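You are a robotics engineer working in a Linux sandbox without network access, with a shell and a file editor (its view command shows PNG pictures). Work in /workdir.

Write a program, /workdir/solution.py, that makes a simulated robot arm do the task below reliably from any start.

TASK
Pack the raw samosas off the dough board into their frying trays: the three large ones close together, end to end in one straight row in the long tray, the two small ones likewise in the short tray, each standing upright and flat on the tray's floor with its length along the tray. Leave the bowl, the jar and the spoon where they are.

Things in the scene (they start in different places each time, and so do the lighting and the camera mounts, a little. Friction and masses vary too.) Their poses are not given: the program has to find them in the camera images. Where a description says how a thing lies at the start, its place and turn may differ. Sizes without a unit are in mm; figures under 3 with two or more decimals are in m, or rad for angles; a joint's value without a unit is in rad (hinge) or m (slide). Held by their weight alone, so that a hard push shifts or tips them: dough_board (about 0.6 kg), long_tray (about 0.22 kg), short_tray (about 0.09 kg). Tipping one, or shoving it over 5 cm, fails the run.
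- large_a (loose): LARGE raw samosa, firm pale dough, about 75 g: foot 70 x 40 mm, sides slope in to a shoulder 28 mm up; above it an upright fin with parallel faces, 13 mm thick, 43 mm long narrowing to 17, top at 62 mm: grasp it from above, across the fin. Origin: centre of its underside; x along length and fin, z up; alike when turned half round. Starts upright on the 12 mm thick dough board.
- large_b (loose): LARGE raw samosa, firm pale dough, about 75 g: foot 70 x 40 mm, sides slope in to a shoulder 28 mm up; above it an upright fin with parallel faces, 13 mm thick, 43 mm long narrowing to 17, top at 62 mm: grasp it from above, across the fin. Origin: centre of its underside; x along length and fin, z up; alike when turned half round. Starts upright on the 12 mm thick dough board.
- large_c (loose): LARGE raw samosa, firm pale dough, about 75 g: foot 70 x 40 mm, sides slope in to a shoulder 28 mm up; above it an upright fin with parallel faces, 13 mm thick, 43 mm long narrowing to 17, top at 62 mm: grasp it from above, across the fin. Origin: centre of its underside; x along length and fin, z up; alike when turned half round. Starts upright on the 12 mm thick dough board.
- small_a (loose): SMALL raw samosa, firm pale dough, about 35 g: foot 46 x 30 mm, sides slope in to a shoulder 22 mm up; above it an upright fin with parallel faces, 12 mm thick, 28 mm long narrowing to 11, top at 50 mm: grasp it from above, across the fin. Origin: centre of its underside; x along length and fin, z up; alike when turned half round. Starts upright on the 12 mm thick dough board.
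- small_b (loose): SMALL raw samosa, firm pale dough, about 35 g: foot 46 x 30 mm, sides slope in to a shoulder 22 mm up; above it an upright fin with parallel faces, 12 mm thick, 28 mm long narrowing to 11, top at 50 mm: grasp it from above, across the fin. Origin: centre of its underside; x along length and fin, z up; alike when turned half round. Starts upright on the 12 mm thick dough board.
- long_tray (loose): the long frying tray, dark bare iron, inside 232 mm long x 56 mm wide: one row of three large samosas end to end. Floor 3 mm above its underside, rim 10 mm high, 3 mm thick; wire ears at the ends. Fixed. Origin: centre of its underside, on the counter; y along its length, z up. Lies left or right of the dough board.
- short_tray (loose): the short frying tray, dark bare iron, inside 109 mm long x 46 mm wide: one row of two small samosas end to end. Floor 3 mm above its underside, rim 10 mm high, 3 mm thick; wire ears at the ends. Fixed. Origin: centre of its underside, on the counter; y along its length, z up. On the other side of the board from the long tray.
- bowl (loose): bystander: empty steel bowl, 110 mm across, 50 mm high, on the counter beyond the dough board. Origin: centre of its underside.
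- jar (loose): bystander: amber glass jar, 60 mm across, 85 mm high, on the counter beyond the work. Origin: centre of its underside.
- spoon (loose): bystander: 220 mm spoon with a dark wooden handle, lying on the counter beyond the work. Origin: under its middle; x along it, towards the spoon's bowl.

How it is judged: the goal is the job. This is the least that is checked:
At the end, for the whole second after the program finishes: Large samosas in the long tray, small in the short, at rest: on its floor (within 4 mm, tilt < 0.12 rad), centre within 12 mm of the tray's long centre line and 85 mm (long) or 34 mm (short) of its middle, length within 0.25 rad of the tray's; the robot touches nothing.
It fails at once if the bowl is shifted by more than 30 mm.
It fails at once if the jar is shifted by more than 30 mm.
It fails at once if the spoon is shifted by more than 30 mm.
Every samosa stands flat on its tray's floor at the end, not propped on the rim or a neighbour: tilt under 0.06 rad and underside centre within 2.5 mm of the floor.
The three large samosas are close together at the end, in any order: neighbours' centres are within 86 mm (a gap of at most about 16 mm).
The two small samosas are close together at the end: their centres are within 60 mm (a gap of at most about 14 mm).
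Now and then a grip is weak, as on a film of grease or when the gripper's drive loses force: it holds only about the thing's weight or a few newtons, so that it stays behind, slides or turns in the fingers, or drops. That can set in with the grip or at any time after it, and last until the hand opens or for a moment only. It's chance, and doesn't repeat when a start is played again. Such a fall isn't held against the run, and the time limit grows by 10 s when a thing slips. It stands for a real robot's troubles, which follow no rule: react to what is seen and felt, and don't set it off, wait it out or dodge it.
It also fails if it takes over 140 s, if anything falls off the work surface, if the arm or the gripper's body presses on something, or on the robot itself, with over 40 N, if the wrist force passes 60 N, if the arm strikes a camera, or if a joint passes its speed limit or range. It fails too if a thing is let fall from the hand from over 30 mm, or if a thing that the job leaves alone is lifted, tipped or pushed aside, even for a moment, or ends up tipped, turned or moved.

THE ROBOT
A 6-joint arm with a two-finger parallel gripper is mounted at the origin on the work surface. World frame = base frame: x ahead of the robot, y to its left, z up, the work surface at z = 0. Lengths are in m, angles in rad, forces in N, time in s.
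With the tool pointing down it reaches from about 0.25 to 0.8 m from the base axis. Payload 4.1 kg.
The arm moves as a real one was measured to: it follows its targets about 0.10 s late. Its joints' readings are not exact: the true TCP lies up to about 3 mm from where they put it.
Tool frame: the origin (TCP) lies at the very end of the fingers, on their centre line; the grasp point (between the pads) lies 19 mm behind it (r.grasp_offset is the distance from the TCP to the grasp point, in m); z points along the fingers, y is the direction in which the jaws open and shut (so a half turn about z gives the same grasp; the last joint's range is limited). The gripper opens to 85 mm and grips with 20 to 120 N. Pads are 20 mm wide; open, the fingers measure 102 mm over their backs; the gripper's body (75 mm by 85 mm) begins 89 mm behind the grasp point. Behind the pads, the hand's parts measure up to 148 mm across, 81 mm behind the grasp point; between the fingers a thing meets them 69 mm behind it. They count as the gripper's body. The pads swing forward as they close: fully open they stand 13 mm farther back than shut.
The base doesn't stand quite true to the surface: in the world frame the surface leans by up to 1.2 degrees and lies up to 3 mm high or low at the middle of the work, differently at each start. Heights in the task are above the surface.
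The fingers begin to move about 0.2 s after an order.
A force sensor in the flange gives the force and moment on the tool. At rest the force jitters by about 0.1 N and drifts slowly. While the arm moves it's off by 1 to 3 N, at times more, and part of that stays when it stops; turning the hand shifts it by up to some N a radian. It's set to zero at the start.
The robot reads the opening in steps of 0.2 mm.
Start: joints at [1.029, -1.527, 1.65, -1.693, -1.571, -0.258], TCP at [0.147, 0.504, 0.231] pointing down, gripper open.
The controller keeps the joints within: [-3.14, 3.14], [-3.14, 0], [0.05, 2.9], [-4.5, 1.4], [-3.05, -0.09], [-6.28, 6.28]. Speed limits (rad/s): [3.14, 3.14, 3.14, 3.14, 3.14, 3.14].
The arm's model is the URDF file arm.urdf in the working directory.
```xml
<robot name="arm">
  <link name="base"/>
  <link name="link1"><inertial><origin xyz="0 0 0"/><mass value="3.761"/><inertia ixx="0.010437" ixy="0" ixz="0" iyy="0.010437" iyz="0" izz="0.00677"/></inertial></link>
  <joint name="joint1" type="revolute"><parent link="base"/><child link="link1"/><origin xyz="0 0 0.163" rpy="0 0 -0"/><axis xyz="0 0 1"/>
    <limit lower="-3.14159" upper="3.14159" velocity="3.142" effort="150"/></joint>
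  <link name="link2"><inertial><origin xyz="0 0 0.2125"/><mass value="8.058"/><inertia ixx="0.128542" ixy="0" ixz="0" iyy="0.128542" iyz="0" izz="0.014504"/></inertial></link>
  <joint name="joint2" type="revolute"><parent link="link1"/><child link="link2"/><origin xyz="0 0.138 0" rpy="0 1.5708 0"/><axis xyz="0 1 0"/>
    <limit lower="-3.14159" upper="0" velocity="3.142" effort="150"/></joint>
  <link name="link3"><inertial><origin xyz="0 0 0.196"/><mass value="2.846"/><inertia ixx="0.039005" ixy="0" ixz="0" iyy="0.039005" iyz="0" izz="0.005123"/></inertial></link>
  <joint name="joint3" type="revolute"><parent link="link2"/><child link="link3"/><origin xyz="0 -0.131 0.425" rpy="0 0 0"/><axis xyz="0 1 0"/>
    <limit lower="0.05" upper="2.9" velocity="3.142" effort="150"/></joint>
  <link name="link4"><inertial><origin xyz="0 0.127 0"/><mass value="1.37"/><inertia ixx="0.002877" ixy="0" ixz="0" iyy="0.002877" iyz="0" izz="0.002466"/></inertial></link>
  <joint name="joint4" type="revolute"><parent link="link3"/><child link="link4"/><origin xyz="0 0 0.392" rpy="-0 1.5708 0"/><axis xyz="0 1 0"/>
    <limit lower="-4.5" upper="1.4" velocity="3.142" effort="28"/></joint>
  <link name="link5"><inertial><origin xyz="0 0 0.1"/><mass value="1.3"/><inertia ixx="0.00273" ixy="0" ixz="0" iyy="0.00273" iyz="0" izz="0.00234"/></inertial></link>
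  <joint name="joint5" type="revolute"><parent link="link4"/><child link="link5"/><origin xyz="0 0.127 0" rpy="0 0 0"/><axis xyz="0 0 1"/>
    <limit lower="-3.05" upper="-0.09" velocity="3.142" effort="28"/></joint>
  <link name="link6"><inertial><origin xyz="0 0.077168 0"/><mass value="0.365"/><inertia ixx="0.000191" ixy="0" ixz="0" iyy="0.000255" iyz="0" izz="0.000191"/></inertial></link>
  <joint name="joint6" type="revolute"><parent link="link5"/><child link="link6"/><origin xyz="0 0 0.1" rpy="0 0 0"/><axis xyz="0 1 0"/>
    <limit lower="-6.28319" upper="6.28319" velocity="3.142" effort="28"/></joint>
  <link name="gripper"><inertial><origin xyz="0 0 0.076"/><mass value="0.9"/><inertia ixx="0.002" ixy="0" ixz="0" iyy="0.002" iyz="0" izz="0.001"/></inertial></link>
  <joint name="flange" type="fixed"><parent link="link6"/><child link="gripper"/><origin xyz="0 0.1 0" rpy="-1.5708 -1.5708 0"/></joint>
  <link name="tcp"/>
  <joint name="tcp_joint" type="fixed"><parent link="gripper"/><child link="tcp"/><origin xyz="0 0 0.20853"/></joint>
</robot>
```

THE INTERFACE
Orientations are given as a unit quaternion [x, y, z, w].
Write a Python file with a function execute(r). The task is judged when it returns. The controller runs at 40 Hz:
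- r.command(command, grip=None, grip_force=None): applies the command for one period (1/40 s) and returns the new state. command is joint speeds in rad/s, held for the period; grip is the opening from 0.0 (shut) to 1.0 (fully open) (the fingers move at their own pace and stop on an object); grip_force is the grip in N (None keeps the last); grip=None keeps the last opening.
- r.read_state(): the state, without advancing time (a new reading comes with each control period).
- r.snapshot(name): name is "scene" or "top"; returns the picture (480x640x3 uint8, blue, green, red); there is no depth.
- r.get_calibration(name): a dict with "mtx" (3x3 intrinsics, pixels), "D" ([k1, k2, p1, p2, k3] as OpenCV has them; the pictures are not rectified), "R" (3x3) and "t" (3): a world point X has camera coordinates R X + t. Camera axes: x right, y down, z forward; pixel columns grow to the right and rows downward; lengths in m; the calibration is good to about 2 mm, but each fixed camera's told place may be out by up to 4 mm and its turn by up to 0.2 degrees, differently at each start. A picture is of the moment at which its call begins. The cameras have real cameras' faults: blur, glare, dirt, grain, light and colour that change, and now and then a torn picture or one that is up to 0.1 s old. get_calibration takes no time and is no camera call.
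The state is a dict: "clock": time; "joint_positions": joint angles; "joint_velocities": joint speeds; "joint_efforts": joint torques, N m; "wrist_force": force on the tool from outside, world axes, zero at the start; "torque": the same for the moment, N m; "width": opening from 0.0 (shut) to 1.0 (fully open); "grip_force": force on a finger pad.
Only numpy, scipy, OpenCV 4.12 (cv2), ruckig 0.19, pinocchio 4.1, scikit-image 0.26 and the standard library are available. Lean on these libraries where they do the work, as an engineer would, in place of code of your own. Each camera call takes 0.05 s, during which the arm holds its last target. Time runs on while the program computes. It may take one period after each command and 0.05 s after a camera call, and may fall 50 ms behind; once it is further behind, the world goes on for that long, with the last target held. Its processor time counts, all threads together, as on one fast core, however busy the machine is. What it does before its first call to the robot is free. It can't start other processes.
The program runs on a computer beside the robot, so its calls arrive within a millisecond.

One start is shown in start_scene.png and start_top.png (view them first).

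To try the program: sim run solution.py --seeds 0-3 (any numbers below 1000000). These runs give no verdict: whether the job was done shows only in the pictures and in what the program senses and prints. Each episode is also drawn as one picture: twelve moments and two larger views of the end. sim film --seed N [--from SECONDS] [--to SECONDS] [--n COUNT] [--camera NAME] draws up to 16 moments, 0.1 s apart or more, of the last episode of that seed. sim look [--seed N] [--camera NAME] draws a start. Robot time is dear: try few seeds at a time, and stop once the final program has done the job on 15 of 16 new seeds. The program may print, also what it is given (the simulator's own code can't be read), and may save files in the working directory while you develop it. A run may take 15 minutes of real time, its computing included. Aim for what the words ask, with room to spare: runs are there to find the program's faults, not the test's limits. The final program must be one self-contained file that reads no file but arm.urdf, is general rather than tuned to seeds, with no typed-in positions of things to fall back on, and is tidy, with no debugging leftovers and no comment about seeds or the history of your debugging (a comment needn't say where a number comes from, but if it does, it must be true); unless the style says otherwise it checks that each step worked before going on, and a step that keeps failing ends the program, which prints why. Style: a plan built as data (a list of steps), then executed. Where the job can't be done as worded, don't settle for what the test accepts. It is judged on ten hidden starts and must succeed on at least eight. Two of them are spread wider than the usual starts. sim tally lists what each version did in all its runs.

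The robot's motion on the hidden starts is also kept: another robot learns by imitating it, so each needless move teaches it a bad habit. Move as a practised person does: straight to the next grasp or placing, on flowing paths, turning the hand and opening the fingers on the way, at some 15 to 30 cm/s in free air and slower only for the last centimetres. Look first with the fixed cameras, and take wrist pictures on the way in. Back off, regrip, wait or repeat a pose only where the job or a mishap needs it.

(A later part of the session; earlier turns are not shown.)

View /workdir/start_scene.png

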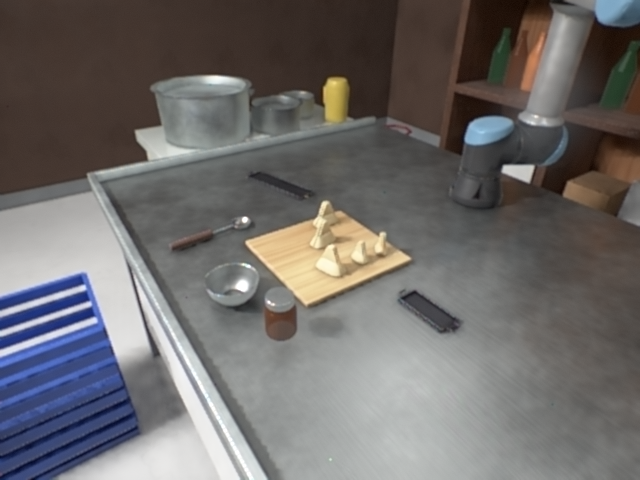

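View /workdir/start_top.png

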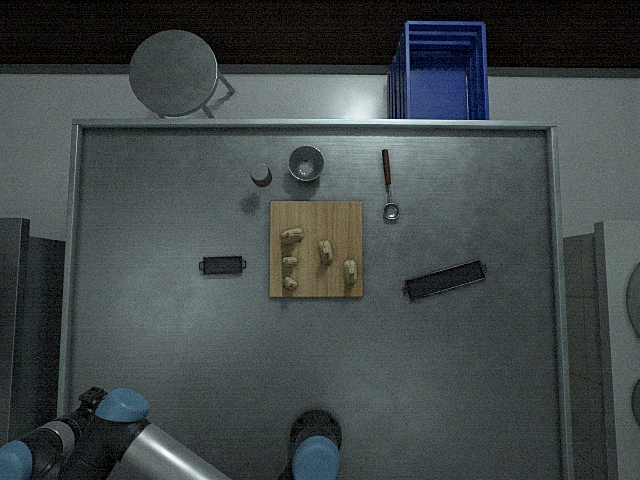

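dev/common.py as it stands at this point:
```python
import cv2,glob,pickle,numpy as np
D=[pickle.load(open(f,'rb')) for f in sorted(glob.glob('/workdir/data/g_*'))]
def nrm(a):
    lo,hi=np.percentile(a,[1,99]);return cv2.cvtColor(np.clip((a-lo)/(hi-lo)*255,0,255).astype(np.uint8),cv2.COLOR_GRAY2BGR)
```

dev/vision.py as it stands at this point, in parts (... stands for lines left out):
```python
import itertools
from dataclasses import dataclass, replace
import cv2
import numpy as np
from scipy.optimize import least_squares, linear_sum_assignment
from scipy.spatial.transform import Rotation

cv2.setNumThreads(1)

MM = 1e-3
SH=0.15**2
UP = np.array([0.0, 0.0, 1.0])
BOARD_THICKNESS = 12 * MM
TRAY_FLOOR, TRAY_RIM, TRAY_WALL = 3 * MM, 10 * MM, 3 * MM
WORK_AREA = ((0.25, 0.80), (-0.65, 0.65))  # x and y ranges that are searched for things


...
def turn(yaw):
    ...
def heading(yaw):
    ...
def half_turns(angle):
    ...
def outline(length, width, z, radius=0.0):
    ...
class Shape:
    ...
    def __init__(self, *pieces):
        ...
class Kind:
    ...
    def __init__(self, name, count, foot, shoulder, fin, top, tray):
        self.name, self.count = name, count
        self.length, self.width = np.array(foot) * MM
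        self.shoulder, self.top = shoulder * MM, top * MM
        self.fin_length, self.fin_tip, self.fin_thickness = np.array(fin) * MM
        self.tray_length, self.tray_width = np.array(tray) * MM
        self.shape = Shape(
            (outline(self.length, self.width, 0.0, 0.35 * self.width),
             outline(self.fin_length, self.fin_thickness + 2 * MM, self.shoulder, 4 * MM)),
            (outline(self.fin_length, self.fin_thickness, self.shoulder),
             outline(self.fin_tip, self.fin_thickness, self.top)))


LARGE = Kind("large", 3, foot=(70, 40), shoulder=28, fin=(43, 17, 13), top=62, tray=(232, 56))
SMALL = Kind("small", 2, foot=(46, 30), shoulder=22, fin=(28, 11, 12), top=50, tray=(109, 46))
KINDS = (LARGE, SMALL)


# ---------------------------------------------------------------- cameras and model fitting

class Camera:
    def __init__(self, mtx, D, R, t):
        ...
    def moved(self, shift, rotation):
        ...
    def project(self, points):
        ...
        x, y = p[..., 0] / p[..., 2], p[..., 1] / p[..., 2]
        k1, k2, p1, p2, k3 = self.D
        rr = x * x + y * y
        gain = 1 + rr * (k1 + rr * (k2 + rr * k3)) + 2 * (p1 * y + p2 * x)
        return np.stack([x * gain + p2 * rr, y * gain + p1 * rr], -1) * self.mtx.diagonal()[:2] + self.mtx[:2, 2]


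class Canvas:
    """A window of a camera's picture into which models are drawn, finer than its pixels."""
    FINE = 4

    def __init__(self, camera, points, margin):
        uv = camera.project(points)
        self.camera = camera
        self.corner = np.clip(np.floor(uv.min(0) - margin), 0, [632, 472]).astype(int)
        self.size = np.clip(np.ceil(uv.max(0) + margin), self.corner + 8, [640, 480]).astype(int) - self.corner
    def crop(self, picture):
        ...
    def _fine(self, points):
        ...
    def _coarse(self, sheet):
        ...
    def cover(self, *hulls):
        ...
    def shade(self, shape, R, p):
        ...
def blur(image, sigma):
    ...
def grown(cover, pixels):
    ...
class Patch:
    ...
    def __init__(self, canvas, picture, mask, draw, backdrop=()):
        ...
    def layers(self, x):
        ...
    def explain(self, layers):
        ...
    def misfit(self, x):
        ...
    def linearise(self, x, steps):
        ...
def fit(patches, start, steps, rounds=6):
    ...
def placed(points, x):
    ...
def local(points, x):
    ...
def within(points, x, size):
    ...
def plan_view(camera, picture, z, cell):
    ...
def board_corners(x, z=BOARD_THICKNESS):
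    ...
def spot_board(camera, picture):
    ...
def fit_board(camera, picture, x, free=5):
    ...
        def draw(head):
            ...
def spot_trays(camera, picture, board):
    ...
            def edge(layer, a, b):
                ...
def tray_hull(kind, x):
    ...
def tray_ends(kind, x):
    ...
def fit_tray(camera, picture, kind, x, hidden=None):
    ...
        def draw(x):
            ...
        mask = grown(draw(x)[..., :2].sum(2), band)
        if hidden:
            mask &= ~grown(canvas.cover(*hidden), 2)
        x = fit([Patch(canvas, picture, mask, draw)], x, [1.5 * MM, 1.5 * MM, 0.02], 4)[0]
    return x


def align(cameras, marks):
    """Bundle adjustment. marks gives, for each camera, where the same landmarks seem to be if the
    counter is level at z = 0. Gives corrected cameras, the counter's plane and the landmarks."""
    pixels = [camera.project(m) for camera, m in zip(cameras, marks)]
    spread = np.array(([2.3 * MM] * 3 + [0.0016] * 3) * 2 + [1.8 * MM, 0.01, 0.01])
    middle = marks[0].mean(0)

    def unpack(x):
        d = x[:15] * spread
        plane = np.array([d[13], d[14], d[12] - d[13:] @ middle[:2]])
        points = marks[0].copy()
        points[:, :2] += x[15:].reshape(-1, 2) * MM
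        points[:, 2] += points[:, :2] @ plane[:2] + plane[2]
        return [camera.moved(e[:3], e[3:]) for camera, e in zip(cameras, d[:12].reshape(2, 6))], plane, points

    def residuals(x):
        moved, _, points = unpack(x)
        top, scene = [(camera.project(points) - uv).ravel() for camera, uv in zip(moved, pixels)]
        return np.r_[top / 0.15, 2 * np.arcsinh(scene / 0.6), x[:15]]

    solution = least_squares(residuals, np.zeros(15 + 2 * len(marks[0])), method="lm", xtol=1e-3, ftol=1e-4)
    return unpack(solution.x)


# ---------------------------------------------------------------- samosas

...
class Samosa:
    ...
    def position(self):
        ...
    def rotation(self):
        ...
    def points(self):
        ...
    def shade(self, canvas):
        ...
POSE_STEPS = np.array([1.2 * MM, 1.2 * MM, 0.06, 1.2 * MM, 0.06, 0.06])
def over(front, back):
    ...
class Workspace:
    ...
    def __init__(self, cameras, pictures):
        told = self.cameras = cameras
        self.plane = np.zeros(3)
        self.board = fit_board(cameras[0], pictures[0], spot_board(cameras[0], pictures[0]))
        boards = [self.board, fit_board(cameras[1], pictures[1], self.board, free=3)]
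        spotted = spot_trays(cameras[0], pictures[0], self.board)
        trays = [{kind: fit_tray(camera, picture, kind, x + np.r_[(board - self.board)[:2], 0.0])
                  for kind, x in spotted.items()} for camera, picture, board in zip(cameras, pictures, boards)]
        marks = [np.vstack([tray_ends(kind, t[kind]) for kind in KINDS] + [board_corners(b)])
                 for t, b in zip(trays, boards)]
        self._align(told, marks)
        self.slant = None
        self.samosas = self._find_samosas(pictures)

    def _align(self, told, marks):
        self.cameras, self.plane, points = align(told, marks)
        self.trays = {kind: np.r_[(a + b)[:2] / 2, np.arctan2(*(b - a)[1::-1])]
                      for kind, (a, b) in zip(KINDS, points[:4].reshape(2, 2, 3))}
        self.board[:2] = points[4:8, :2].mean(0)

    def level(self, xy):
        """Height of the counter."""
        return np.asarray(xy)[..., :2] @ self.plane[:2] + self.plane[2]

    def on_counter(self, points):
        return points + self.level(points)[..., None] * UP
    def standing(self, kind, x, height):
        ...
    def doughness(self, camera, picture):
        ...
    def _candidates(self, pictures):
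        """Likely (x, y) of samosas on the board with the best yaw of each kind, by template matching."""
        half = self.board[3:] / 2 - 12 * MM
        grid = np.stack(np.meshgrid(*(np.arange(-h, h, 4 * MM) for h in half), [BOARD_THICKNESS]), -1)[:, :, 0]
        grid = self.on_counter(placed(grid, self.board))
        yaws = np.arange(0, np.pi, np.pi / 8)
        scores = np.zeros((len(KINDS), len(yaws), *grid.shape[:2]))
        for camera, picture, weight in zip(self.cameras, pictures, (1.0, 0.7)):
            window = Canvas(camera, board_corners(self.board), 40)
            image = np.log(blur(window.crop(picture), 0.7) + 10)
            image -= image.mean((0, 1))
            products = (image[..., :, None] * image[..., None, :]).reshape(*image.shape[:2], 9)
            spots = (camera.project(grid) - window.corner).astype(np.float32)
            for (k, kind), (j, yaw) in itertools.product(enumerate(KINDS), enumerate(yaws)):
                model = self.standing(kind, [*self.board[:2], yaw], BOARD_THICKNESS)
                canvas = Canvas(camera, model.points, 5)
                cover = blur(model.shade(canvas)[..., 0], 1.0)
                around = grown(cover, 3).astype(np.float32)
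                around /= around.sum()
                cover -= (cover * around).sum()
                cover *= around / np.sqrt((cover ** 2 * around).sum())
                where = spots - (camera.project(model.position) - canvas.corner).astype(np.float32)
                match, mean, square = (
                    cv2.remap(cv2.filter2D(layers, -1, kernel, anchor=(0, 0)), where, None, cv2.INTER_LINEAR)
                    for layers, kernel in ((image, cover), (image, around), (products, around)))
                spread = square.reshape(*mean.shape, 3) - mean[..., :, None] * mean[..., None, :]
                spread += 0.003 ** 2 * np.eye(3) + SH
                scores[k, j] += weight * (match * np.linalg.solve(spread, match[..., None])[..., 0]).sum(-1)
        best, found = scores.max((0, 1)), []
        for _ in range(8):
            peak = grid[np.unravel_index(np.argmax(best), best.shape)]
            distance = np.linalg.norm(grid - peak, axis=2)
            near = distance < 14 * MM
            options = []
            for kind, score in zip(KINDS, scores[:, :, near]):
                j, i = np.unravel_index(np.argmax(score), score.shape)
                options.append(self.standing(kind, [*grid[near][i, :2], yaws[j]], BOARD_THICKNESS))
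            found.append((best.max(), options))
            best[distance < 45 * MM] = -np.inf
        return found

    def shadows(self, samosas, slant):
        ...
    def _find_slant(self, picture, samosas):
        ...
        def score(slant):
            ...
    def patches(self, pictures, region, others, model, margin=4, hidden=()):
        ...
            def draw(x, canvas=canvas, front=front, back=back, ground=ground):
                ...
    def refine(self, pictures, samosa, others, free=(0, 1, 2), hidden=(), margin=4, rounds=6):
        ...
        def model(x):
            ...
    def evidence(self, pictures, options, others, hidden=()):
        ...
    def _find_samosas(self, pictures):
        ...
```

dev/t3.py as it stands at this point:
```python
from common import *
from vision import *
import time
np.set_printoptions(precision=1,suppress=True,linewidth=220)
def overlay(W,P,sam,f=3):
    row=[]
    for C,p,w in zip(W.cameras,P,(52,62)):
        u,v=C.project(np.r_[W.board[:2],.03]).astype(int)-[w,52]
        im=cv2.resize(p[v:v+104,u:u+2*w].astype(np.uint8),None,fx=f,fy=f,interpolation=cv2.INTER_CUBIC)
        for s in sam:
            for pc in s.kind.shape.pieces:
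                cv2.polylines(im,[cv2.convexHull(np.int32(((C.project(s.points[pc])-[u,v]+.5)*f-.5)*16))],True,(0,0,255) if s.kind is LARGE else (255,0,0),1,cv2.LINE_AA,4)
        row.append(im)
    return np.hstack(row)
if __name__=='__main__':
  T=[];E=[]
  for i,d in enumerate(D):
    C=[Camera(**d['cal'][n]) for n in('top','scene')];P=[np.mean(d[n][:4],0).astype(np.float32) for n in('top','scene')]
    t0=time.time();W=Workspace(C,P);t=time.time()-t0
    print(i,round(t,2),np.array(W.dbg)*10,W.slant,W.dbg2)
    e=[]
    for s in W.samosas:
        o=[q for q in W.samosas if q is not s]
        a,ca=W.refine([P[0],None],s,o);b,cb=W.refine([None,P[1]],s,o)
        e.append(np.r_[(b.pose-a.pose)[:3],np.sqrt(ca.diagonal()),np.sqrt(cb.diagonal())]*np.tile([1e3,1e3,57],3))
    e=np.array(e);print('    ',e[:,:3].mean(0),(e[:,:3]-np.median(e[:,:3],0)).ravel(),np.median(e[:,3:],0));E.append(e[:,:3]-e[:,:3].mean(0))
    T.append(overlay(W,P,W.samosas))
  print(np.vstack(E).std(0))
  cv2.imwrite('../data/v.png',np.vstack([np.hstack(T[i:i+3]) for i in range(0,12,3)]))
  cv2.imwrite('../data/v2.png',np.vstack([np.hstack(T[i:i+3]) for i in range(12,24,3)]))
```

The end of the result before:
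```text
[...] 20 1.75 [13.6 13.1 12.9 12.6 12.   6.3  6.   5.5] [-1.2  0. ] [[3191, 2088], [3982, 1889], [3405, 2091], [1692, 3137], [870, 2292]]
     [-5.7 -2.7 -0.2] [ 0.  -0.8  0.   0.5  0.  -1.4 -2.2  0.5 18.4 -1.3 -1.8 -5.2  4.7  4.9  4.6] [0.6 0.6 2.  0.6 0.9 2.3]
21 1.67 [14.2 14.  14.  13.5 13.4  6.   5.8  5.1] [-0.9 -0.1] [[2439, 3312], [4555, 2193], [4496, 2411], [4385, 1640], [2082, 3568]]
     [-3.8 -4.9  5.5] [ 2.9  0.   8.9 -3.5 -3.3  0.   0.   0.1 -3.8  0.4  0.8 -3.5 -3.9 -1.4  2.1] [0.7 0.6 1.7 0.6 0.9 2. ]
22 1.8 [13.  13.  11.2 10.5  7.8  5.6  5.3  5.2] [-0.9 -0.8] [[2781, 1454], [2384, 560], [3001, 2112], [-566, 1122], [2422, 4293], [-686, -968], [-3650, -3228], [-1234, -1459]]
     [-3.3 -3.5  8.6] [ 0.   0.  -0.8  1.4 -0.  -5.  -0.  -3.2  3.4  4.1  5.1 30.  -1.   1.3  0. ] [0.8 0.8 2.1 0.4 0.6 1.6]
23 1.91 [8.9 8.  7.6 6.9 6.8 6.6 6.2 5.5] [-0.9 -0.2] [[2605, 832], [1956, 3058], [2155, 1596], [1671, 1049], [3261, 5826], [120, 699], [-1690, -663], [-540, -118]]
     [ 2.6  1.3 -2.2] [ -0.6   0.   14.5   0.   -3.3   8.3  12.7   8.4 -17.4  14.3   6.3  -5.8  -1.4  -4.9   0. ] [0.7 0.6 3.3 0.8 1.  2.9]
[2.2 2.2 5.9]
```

```bash
cd /workdir/dev; cat > t4.py <<'E'
from common import *
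from vision import *
rows=[]
for i in (8,20,19,21,11,23):
    d=D[i];C=[Camera(**d['cal'][n]) for n in('top','scene')];P=[np.mean(d[n][:4],0).astype(np.float32) for n in('top','scene')]
    W=Workspace(C,P);row=[]
    for s in (W.samosas[0],W.samosas[3]):
      o=[q for q in W.samosas if q is not s]
      for c in range(2):
        pics=[P[0],None] if c==0 else [None,P[1]]
        a,_=W.refine(pics,s,o)
        p=W.patches(pics,[a],o,lambda x:x)[0]
        r,col,A,sol,_=p.explain(p.layers(a))
        for val in (p.pixels,A@sol@p.pixels):
            im=np.zeros((48,48,3),np.uint8);m=np.zeros((*p.mask.shape,3));m[p.mask]=val;m=m[:48,:48];im[:m.shape[0],:m.shape[1]]=np.clip(m,0,255)
            row.append(cv2.resize(im[2:44,2:42],None,fx=6,fy=6,interpolation=cv2.INTER_NEAREST))
    rows.append(np.hstack(row))
cv2.imwrite('../data/v.png',np.vstack(rows))
E
OMP_NUM_THREADS=1 python t4.py
```

View /workdir/data/v.png

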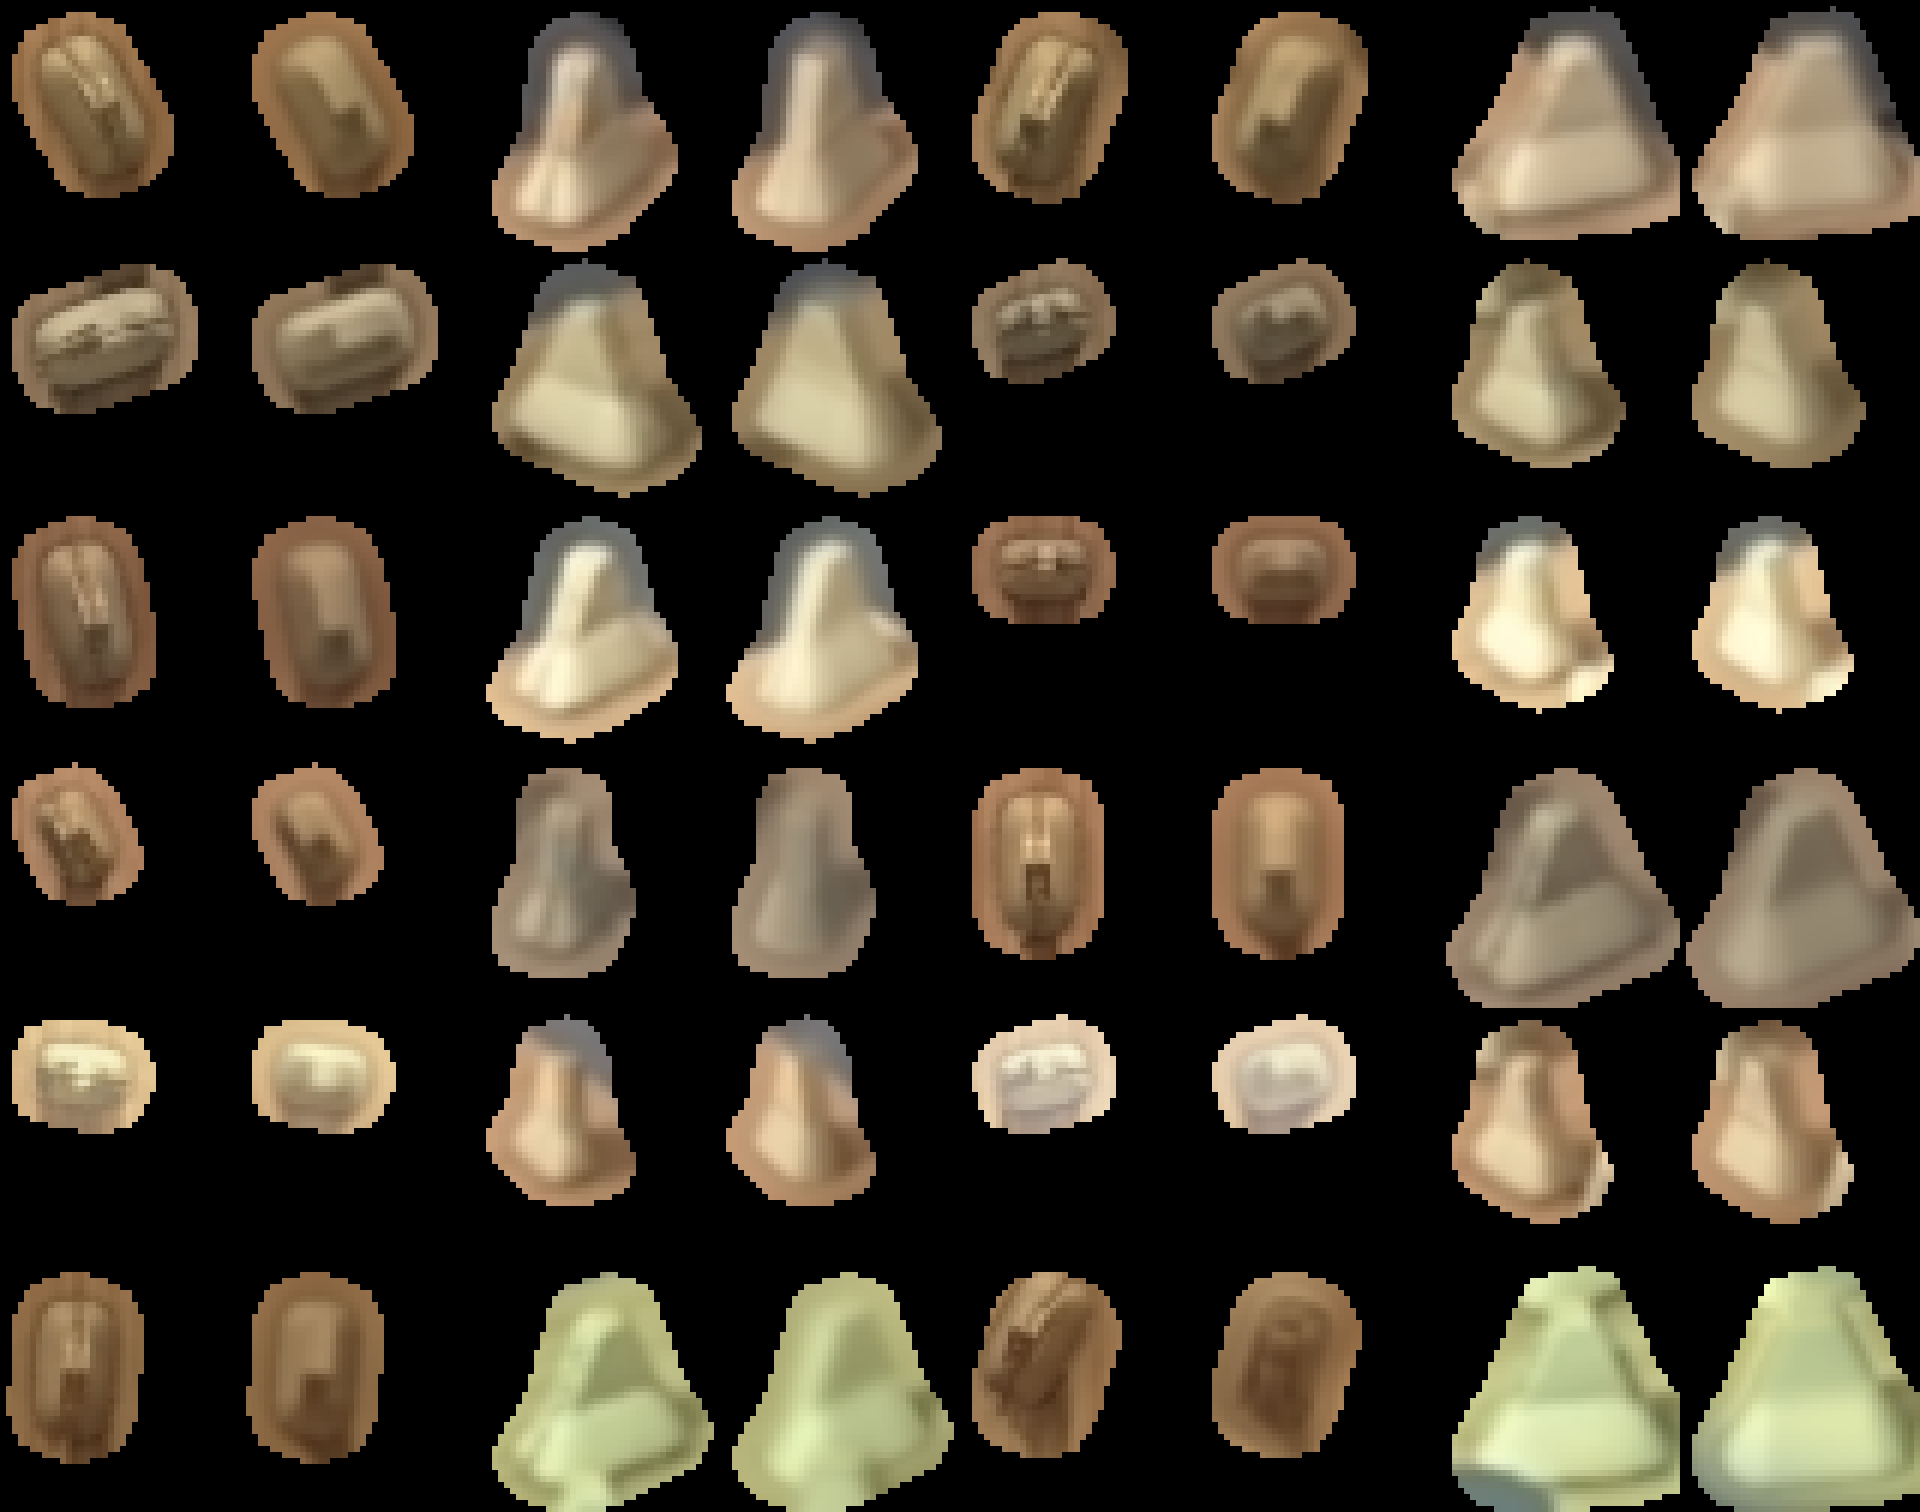

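```bash
cd /workdir/dev; cat > t5.py <<'E'
from common import *
import vision
from vision import *
from multiprocessing import Pool
np.set_printoptions(precision=2,suppress=True,linewidth=220)
def build(k,p):
    wall,rad,sw,sl,srad,ft,tip,top,sh,dl,dw,under=p
    L,Wd=k.length+dl*MM,k.width+dw*MM
    r=rad*MM*k.width/.04
    foot=outline(L,Wd,wall*MM,r)
    return Shape((outline(L-under*MM,Wd-under*MM,0,r),foot),
      (foot,outline(k.fin_length+sl*MM,k.fin_thickness+sw*MM,k.shoulder+sh*MM,srad*MM)),
      (outline(k.fin_length+sl*MM,k.fin_thickness+ft*MM,k.shoulder+sh*MM),outline(k.fin_tip+tip*MM,k.fin_thickness+ft*MM,k.top+top*MM)))
WS=[]
for i in (1,3,5,8,9,10,12,13,15,19,20,21):
    d=D[i];C=[Camera(**d['cal'][n]) for n in('top','scene')];P=[np.mean(d[n][:4],0).astype(np.float32) for n in('top','scene')]
    WS.append((Workspace(C,P),P))
def one(a):
    i,p=a
    for k in KINDS:k.shape=build(k,p)
    W,P=WS[i];tot=0;e=[]
    for s in W.samosas:
        o=[q for q in W.samosas if q is not s];ps=[]
        for pics in([P[0],None],[None,P[1]]):
            a=W.refine(pics,s,o,rounds=4)[0];ps.append(a.pose[:3])
            pt=W.patches(pics,[s],o,lambda x:x)[0]
            tot+=pt.misfit(a)/len(pt.pixels)
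        e.append((ps[1]-ps[0])*[1e3,1e3,57])
    return tot,np.array(e)
with Pool(4) as pool:
    def ev(p):
        R=pool.map(one,[(i,p) for i in range(len(WS))]);e=np.array([r[1] for r in R])
        return sum(r[0] for r in R)/120,e.mean((0,1)),(e-e.mean(1,keepdims=True)).reshape(-1,3).std(0)
    p=np.array([5,14,2,0,4,0,0,0,0,0,0,0.]);best=ev(p);print(best)
    for st in(2,2,1,1):
        for j in range(len(p)):
            for sg in(1,-1):
                q=p.copy();q[j]+=sg*st
                if q[0]<1 or not .5<q[4]<6.1:continue
                c=ev(q)
                if c[0]<best[0]:p,best=q,c;break
        print(p,best,flush=True)
E
time OMP_NUM_THREADS=1 python t5.py
```

```text
(np.float64(5.222772822055106), array([-2.05, -2.97,  2.08]), array([1.51, 1.53, 3.94]))
[ 5. 16.  0. -2.  6. -2. -2. -2. -2. -2. -2.  0.] (np.float64(5.018068684978248), array([-3.59, -4.11,  1.76]), array([1.32, 1.61, 4.29]))
[ 5. 14.  0.  0.  6. -2. -4. -2. -2. -2. -2.  0.] (np.float64(4.9635387182448385), array([-3.29, -4.16,  1.87]), array([1.32, 1.63, 3.88]))
[ 4. 13.  0.  1.  6. -2. -4. -2. -3. -3. -2.  0.] (np.float64(4.94406233224335), array([-3.67, -4.58,  2.1 ]), array([1.45, 1.65, 3.84]))
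[ 4. 13.  1.  1.  6. -1. -4. -2. -3. -3. -2.  0.] (np.float64(4.939621994716707), array([-3.67, -4.62,  1.99]), array([1.42, 1.58, 4.  ]))

real	1m1.904s
user	2m49.490s
sys	0m0.582s
```

```bash
cd /workdir/dev; python - <<'E'
s=open('vision.py').read()
a=s.index("        self.shape = Shape(");b=s.index("LARGE = Kind")
s=s[:a]+'''        trim, fin = 1.5 * MM, self.fin_thickness - 1.5 * MM  # drawing widens a shape by a part of a pixel
        sole, hem = (outline(self.length - trim, self.width - trim, z, 0.35 * self.width) for z in (0.0, 5 * MM))
        self.shape = Shape((sole, hem), (hem, outline(self.fin_length, fin + MM, self.shoulder, 5 * MM)),
                           (outline(self.fin_length, fin, self.shoulder), outline(self.fin_tip - 2 * trim, fin, self.top)))


'''+s[b:]
a=s.index("            for (k, kind), (j, yaw) in itertools");b=s.index("        best, found = scores.max")
s=s[:a]+'''            for k, kind in enumerate(KINDS):
                models = [self.standing(kind, [*self.board[:2], yaw], BOARD_THICKNESS) for yaw in yaws]
                canvas = Canvas(camera, np.vstack([model.points for model in models]), 3)
                templates = [blur(model.shade(canvas), 0.9) for model in models]
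                around = grown(np.max(templates, 0)[..., 0], 2)
                where = spots - (camera.project(models[0].position) - canvas.corner).astype(np.float32)

                def correlate(layers, values):
                    kernel = np.zeros(around.shape, np.float32)
                    kernel[around] = values
                    return cv2.remap(cv2.filter2D(layers, -1, kernel, anchor=(0, 0)), where, None, cv2.INTER_LINEAR)

                mean, square = (correlate(layers, 1 / around.sum()) for layers in (image, products))
                spread = square.reshape(*mean.shape, 3) - mean[..., :, None] * mean[..., None, :]
                inverse = np.linalg.inv(around.sum() * (spread + 0.003 ** 2 * np.eye(3) + SH)).astype(np.float32)
                for j, template in enumerate(templates):
                    basis = np.linalg.qr(template[around] - template[around].mean(0))[0]
                    match = np.stack([correlate(image, column) for column in basis.T], -2)
                    scores[k, j] += weight * (match @ inverse * match).sum((-1, -2))
'''+s[b:]
s=s.replace("SH=0.15**2","import os\nSH=float(os.environ.get('SH',.1))**2").replace("zip(self.cameras, pictures, (1.0, 0.7))","zip(self.cameras, pictures, (1.0, 1.0))")
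s=s.replace('''        self.samosas = self._find_samosas(pictures)
''','''        self.samosas = self._find_samosas(pictures)
        for i, camera in enumerate(self.cameras):
            alone = [picture if j == i else None for j, picture in enumerate(pictures)]
            seen = [self.refine(alone, s, self.others(s))[0].position + s.kind.shoulder / 2 * UP for s in self.samosas]
            pixels[i] = np.vstack([pixels[i], camera.project(np.array(seen))])
        heights += [BOARD_THICKNESS + s.kind.shoulder / 2 for s in self.samosas]
        points = self._align(told, pixels, heights, np.r_[[0.4] * 4, [1.5] * 4, [0.3] * len(self.samosas)])
        self.res=[c.project(points)-p for c,p in zip(self.cameras,pixels)]
        self.samosas = [self.standing(s.kind, [*p[:2], s.pose[2]], BOARD_THICKNESS) for s, p in zip(self.samosas, points[8:])]
        self.samosas = [self.refine(pictures, s, self.others(s))[0] for s in self.samosas]

    def others(self, samosa):
        return [s for s in self.samosas if s is not samosa]
''')
a=s.index("        marks = [np.vstack([tray_ends");b=s.index("        self.slant = None")
s=s[:a]+'''        pixels = [camera.project(np.vstack([tray_ends(kind, t[kind]) for kind in KINDS] + [board_corners(b)]))
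                  for camera, t, b in zip(cameras, trays, boards)]
        heights = [TRAY_RIM / 2] * 4 + [BOARD_THICKNESS] * 4
        self._align(told, pixels, heights, np.full(8, 0.4))
'''+s[b:]
s=s.replace('''    def _align(self, told, marks):
        self.cameras, self.plane, points = align(told, marks)''','''    def _align(self, told, pixels, heights, blurs):
        self.cameras, self.plane, points = align(told, pixels, heights, blurs)''').replace('''points[4:8, :2].mean(0)
''','''points[4:8, :2].mean(0)
        return points
''')
a=s.index("def align(");b=s.index("    spread = np.array(([2.3")
s=s[:a]+'''def align(cameras, pixels, heights, doubts):
    """Bundle adjustment on landmarks of known heights above the counter, seen at `pixels` by the top
    and the scene camera, give or take `doubts`. Gives corrected cameras, the counter's plane and the landmarks."""
    marks = cameras[0].locate(pixels[0], np.array(heights))
'''+s[b:]
s=s.replace("marks[0].mean(0)","marks.mean(0)").replace("marks[0].copy()","marks.copy()").replace("len(marks[0])","len(marks)")
s=s.replace('''[(camera.project(points) - uv).ravel() for camera, uv in zip(moved, pixels)]
        return np.r_[top / 0.15, 2 * np.arcsinh(scene / 0.6), x[:15]]''','''[camera.project(points) - uv for camera, uv in zip(moved, pixels)]
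        return np.r_[top.ravel() / 0.2, np.arcsinh(scene / doubts[:, None]).ravel(), x[:15]]''')
s=s.replace('''

class Canvas:''','''
    def locate(self, pixels, z):
        """The points at heights z that are seen at the pixels."""
        rays = cv2.undistortPoints(np.asarray(pixels, float).reshape(-1, 1, 2), self.mtx, self.D)[:, 0]
        rays = np.column_stack([rays, np.ones(len(rays))]) @ self.R
        return self.centre + rays * ((z - self.centre[2]) / rays[:, 2])[:, None]


class Canvas:''')
open('vision.py','w').write(s)
E
sed -i 's/W.slant,W.dbg2)/W.plane[:2]*1e3,W.board[:2]*1e3,W.dbg2,W.res[1][:4].ravel())/' t3.py
OMP_NUM_THREADS=1 python t3.py
```

```text
0 2.32 [27.7 25.5 24.5 23.9 22.6 18.4 18.2 14.8] [ 7.4 13.8] [549.4  -0.8] [[4115, 2413], [4969, 2506], [1547, 3861], [5777, 1884], [864, 2563], [-2972, -2581], [-3308, -2517], [-3455, -203]] [-0.5 -0.1 -1.3 -0.9  0.4 -0.1 -0.   0.1]
     [-0.5 -1.   2.3] [ 1.3  0.9  1.5  0.  -1.8  0.  -0.4  1.5 -5.   0.  -0.3 -3.9 -2.5  0.   5.4] [0.5 0.6 1.7 0.5 0.8 1.7]
1 2.27 [25.  24.  22.3 20.7 18.9 14.3 14.3 14.1] [-15.2   2.8] [550.1   3.5] [[4688, 1667], [4340, 2864], [4257, 1419], [2777, 3739], [2275, 2898], [-1487, -1631], [-3822, -3781], [-1639, -939]] [ 0.  -0.  -0.6 -0.6  0.6  0.   0.1 -0.1]
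     [-0.5 -0.6 -2.6] [ 0.  -0.2  4.4  0.8  1.3  6.8 -0.5  0.  -0.8 -1.3 -2.1  0.   0.5  0.6 -1.5] [0.6 0.6 1.7 0.6 0.7 2.4]
2 2.33 [23.2 22.8 21.6 20.7 17.9 15.1 15.  14.1] [-2.3 -1.5] [551.6  -0.4] [[1714, 3284], [3452, 1828], [4326, 741], [3898, 2281], [761, 3508], [-4544, -4839], [-3878, -4411], [-2421, -1752]] [ 0.3 -0.2 -0.  -0.1  0.4 -1.3 -0.5 -1.2]
     [-1.3 -1.   8.5] [-0.8  0.   8.1 -2.2 -3.8 -1.2  0.6  1.2  0.   0.  -1.9 -0.7  0.7  3.3 28.6] [0.5 0.6 2.  0.5 0.8 2.3]
3 2.12 [25.6 24.8 24.  22.6 20.1 16.6 13.5 13.2] [-3.9 12.3] [551.9   1.6] [[5524, 2813], [3949, 2090], [1364, 4686], [4155, 1138], [34, 3982], [-2697, -2510], [-1045, -711], [-3483, -4178]] [ 0.4 -0.3 -0.2 -1.  -0.2  0.  -0.3 -0.1]
     [-0.3 -1.2  0.2] [ 0.4  0.   0.1  0.   0.5  2.6 -1.  -3.5 -3.3 -0.1 -1.1  0.   1.3  0.3 -2.2] [0.4 0.5 1.3 0.5 0.6 1.4]
4 2.16 [25.9 25.1 23.2 22.  21.2 13.9 13.8 13.6] [-2.9 11.9] [553.8   3.3] [[2133, 3984], [4032, 2044], [4042, 2509], [1446, 3241], [4037, 2360], [-3709, -354], [-2245, -2223], [-2581, -1527]] [ 1.3 -0.9 -0.1  0.1 -0.2 -0.2 -0.8 -0.7]
     [-1.4 -1.8  1.2] [  0.3   1.6  -2.4  -2.2  -0.3   3.7   3.2   1.8   6.2  -3.9  -5.4 -13.2   0.    0.    0. ] [0.6 0.6 2.2 0.6 0.8 1.9]
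5 2.06 [26.4 24.9 24.7 22.9 22.8 16.4 15.1 13.6] [-1.9 -1. ] [548.   -0.2] [[5046, 2530], [2070, 4191], [3203, 2083], [4605, 427], [2054, 4530], [-2087, -2171], [-2469, -313]] [-0.4 -0.4 -0.1 -0.  -0.4 -0.7  0.  -0.8]
     [-0.5 -1.8  4.3] [ 0.   0.5 -2.   0.1  2.8  2.1 -0.8 -1.4 -7.7 -1.4 -2.3  0.   0.3  0.   2. ] [0.5 0.5 1.4 0.6 0.7 1.9]
6 2.23 [24.9 23.5 23.3 22.9 19.5 15.9 14.8 13.3] [0.3 2.5] [551.8  -2.1] [[4638, 1737], [2704, 4761], [6804, 2238], [4090, 1876], [196, 3151], [-5434, -4056], [-892, -1082], [-2109, -1635]] [-0.  -0.2 -0.1 -0.1 -0.3 -0.6 -0.4 -0.7]
     [-1.4 -2.7 -0.8] [ 0.   0.  -0.5 -1.3 -0.5  4.3 -1.5 -2.4  0.   1.4  2.1  0.9  2.   1.7 -8. ] [0.7 0.6 2.  0.4 0.6 1.4]
7 2.34 [24.7 21.4 21.2 21.1 20.2 17.2 17.  16.2] [ 9.7 -3.8] [552.2  -0.6] [[3965, 3243], [4719, 3049], [2113, 5559], [5750, 2662], [3049, 5841], [-766, -1407], [-2026, -1938], [-2866, -2642]] [-0.5 -0.3 -0.  -0.3  0.  -0.8 -0.2 -0.5]
     [-1.  -1.3  1.1] [ 1.2  0.   2.8 -0.2  1.4 -0.1  0.  -0.9  0.5  1.4  0.  -2.9 -1.8 -2.2  0. ] [0.5 0.7 2.2 0.5 0.7 1.5]
8 2.38 [26.7 26.7 24.2 23.4 22.7 16.1 13.8 13.7] [4.9 6.5] [547.9  -1.3] [[3298, 1420], [4577, 2276], [5007, 1132], [887, 3300], [1492, 2764], [-3256, -2836], [229, 901], [-2163, -1101]] [ 0.2 -0.2 -0.1  0.1 -0.5 -2.3 -0.7 -2.8]
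     [-1.2 -1.6  0.3] [ 0.  -0.1 -1.5 -0.8 -1.8 -1.3 -0.4  3.2  0.   0.5  0.   0.4  1.3  2.3  0. ] [0.6 0.5 1.6 0.6 0.8 2. ]
9 2.01 [27.4 27.2 26.  25.6 25.6 15.  14.9 14.8] [-5.6 -3.8] [552.5   3.8] [[4707, 2162], [4483, 1713], [1644, 3812], [3559, 2563], [2042, 3251]] [ 0.1 -1.3 -0.6 -1.2  0.  -0.3  0.1 -0.2]
     [-0.7 -0.9  2.8] [ 0.2  0.   0.  -1.1 -0.6  0.9  0.   1.7  6.6 -1.1 -0.9 -1.1  0.2  1.8 -1.9] [0.5 0.6 1.6 0.6 0.7 2.1]
10 2.21 [28.2 25.3 25.2 24.9 23.2 15.6 15.1 14.6] [-2.4  6.8] [549.6   0.3] [[4339, 1928], [5158, 2175], [1821, 3931], [3333, 1049], [1319, 2815], [-1251, -382], [-1988, -2519], [-2221, -1898]] [ 0.6 -0.1 -0.1  0.   0.   0.   0.3 -0.4]
     [-0.6 -0.9  5.8] [ 0.7  0.8 -2.  -0.9 -3.4  7.4  0.   0.  17.7 -0.8 -1.2 -2.6  1.4  0.8  0. ] [0.5 0.6 2.  0.5 0.7 1.9]
11 2.3 [26.  25.6 23.6 21.7 20.8 18.1 16.4 15.8] [ 9.5 -7.3] [546.7  -1.3] [[868, 3362], [3839, 2972], [4308, 1523], [5466, 1661], [2057, 3164], [-1432, -1214], [-3206, -2777], [-2492, -2433]] [ 0.2 -0.2  0.  -0.3 -0.1 -0.8  0.1 -0.8]
     [-0.7 -0.9  0.6] [-1.8 -2.1  0.   0.8  1.3  4.3  0.1  0.   2.9  0.  -1.1 -2.  -1.   0.3 -9.3] [0.5 0.6 1.8 0.5 0.7 2. ]
12 2.3 [26.1 24.  23.6 22.6 19.1 15.2 15.1 15. ] [ 13.2 -11.2] [550.5   0.8] [[4262, 1631], [3328, 972], [753, 2350], [2404, 4428], [2786, 919], [-695, -911], [-2324, -784], [-992, -1208]] [ 0.4 -0.4  0.1 -0.1  0.3 -0.6  0.6 -0.3]
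     [-2.2 -1.2 -1. ] [ 0.7  0.   0.9 -5.   0.6 -4.4 -1.6 -0.2  0.   0.4  0.9  2.5  0.  -0.6 -0.7] [0.5 0.4 1.9 0.7 1.  2.8]
13 2.27 [26.9 26.8 26.2 24.5 23.8 17.2 14.5 14.2] [-1.8  1.8] [549.8   0.3] [[5153, 3283], [5263, 2813], [5902, 2216], [1502, 3311], [2355, 4090], [-2340, -1442], [-2753, -2740]] [ 0.2 -0.5 -0.  -0.8  0.3 -0.2  0.2 -0.2]
     [-1.4 -1.   0.3] [-0.1 -1.4 -1.7  2.7  3.   0.  -0.   0.1  3.9  0.   0.  -6.1  0.  -1.5  3.2] [0.5 0.6 2.  0.5 0.6 2.2]
14 2.35 [24.3 23.1 22.1 22.1 21.6 15.9 15.2 12.7] [-2.6 -7.2] [549.4   2.2] [[5765, 2190], [4285, 1102], [3969, 722], [760, 2612], [1268, 4389], [-3447, -1626], [-1956, -1354]] [ 0.4 -0.2  0.1 -0.1 -0.  -1.2 -0.5 -1.2]
     [-0.9 -0.7  1.2] [ 1.5 -0.3 -7.7 -0.9  0.1  1.2  0.2  0.2 -2.1  0.   0.   1.6 -3.2 -1.   0. ] [0.5 0.4 1.5 0.5 0.6 2.1]
15 2.5 [25.5 24.4 23.2 21.6 21.4 14.5 13.6 13.6] [ 3.7 15.6] [549.5   1.8] [[4336, 2066], [2922, 1890], [709, 3424], [1122, 2684], [4182, 1319], [-796, -1359], [-3021, -3240], [-846, -503]] [-0.8 -1.1 -2.4 -2.8  0.5  0.1 -0.1 -0. ]
     [-0.1 -0.5  5.5] [ 0.5  1.1 -3.5 -1.2 -2.9  0.   0.   0.  -5.2 -1.  -0.1  5.1  0.1  0.6  0.8] [0.6 0.6 1.8 0.5 0.7 2.2]
16 2.51 [22.7 22.5 22.3 20.4 19.8 16.1 14.6 13.7] [10.8 -4.3] [549.4  -1.2] [[3544, 1810], [5088, 1937], [1716, 3102], [2098, 4045], [3827, 1785], [-2010, -2275], [-4877, -2914], [-2569, -1395]] [ 0.8 -0.4  0.2 -0.2  0.3 -0.4  0.  -0.2]
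     [-2.1 -0.7  2.9] [ 0.   3.4  0.   1.4  2.7  7.3 -0.4 -2.9 -8.6 -1.5 -0.8  1.7  2.3  0.  -3.7] [0.6 0.5 1.8 0.6 0.8 2.7]
17 2.67 [22.7 22.1 21.4 20.8 20.2 14.2 13.8 13. ] [1.5 0.7] [549.5   1.7] [[1455, 3582], [2272, 3237], [3684, 2148], [4557, 2297], [3410, 2113], [-2069, -2226], [-1156, -546], [-1377, -1604]] [ 1.1 -1.   0.  -0.1  0.3 -2.   0.1 -2.1]
     [-1.3 -1.5  2.7] [ 0.7  0.3 -1.8 -2.  -3.   3.7  1.   0.  -4.   0.   0.5  0.  -3.5 -1.9  2.8] [0.6 0.6 1.9 0.6 0.7 1.7]
18 2.51 [21.7 21.  20.2 19.5 19.1 15.1 14.1 13.8] [4.9 0.9] [550.4   2.2] [[2813, 937], [2276, 4290], [1409, 3674], [4186, 261], [4352, 2504], [-5238, -4305], [-2183, -1742], [-2545, -2143]] [ 0.7  0.   0.1 -0.1  0.5 -0.1  0.7 -0.4]
     [-3.7 -2.2 -1.1] [ 0.7 -0.4 -4.8 -0.7 -1.3 -5.9  0.   0.   0.  -1.8  0.7  1.1  2.6  3.5  2.7] [0.7 0.6 2.2 0.5 0.6 2.1]
19 2.28 [25.7 24.6 23.8 23.7 22.9 14.8 14.  13.6] [10.9  4.8] [551.1   3.3] [[1420, 3951], [5831, 2627], [2995, 1513], [1144, 2976], [4026, 2867], [-4865, -4123], [-2552, -2350]] [ 0.1 -0.1  0.  -0.2 -0.1 -1.7 -0.1 -2.1]
     [-0.6  0.5 -0.2] [-1.6  1.2 -4.2  1.2  0.1  0.   0.  -1.2  7.1  0.5  0.   6.1 -1.4 -0.7 -1.7] [0.5 0.7 2.  0.5 0.7 2. ]
20 2.37 [25.7 25.1 24.2 22.7 21.  14.8 13.7 13. ] [ 13.5 -15.9] [549.  -4.] [[3719, 1113], [4447, 1033], [3651, 1348], [1497, 2707], [766, 1859], [-1261, -1315], [-94, -577], [-7062, -1973]] [ 0.  -1.   0.2 -0.3 -0.3 -0.7 -0.  -0.5]
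     [-1.4 -0.8 -2.7] [-1.   2.8  4.3  1.1  0.  -0.7  0.  -1.   0.  -0.2 -0.5 -5.6  3.6  3.1  2. ] [0.5 0.6 1.9 0.4 0.6 1.7]
21 2.12 [26.8 26.5 26.5 26.3 25.7 14.4 14.3 13.8] [-4.5 -4. ] [551.5   2.1] [[2118, 3391], [4978, 2072], [2176, 3768], [5050, 1735], [5132, 1543]] [ 0.2 -0.3  0.3  0.  -0.1 -0.2  0.1 -0. ]
     [-1.3 -1.1  4.8] [ 3.8  0.8  8.5  0.2  0.   0.  -4.2 -0.9 -6.1  0.   0.1 -1.1 -3.2 -3.6  1.7] [0.6 0.5 1.7 0.5 0.7 1.9]
22 2.31 [24.7 22.2 21.8 17.5 16.7 15.8 13.2 12.9] [ 2.  -2.1] [548.1   1.2] [[3512, 1519], [3370, 2025], [3484, 617], [-500, 1313], [2340, 5199], [-365, -114], [-3845, -3467], [-3686, -2432]] [-0.2 -0.3  0.1 -0.5  0.6 -1.5  0.  -1.5]
     [-1.3 -1.3  2.8] [ 0.  -0.3  0.  -0.1 -3.4  3.2  0.7  0.4 -4.5  0.6  0.   1.6 -0.8  1.1 -2.8] [0.7 0.7 2.2 0.4 0.5 1.4]
23 2.39 [21.9 20.7 20.3 18.5 17.9 14.2 13.9 13.1] [0.6 1.1] [548.   -1.3] [[3767, 2662], [3258, 1691], [3429, 5846], [463, 2795], [2868, 355], [-2474, -513], [-927, -1004], [-2648, -1519]] [-0.3  0.  -0.4  0.1 -0.2 -0.1 -0.4  0.2]
     [ 0.2 -0.3  5.2] [-0.3 -2.1 -4.9  0.   0.9  6.4 -2.3 -6.2 -4.2  3.8  2.3  5.3  0.5  0.   0. ] [0.6 0.6 2.  0.6 0.7 2.1]
[1.4 1.7 4.6]
```

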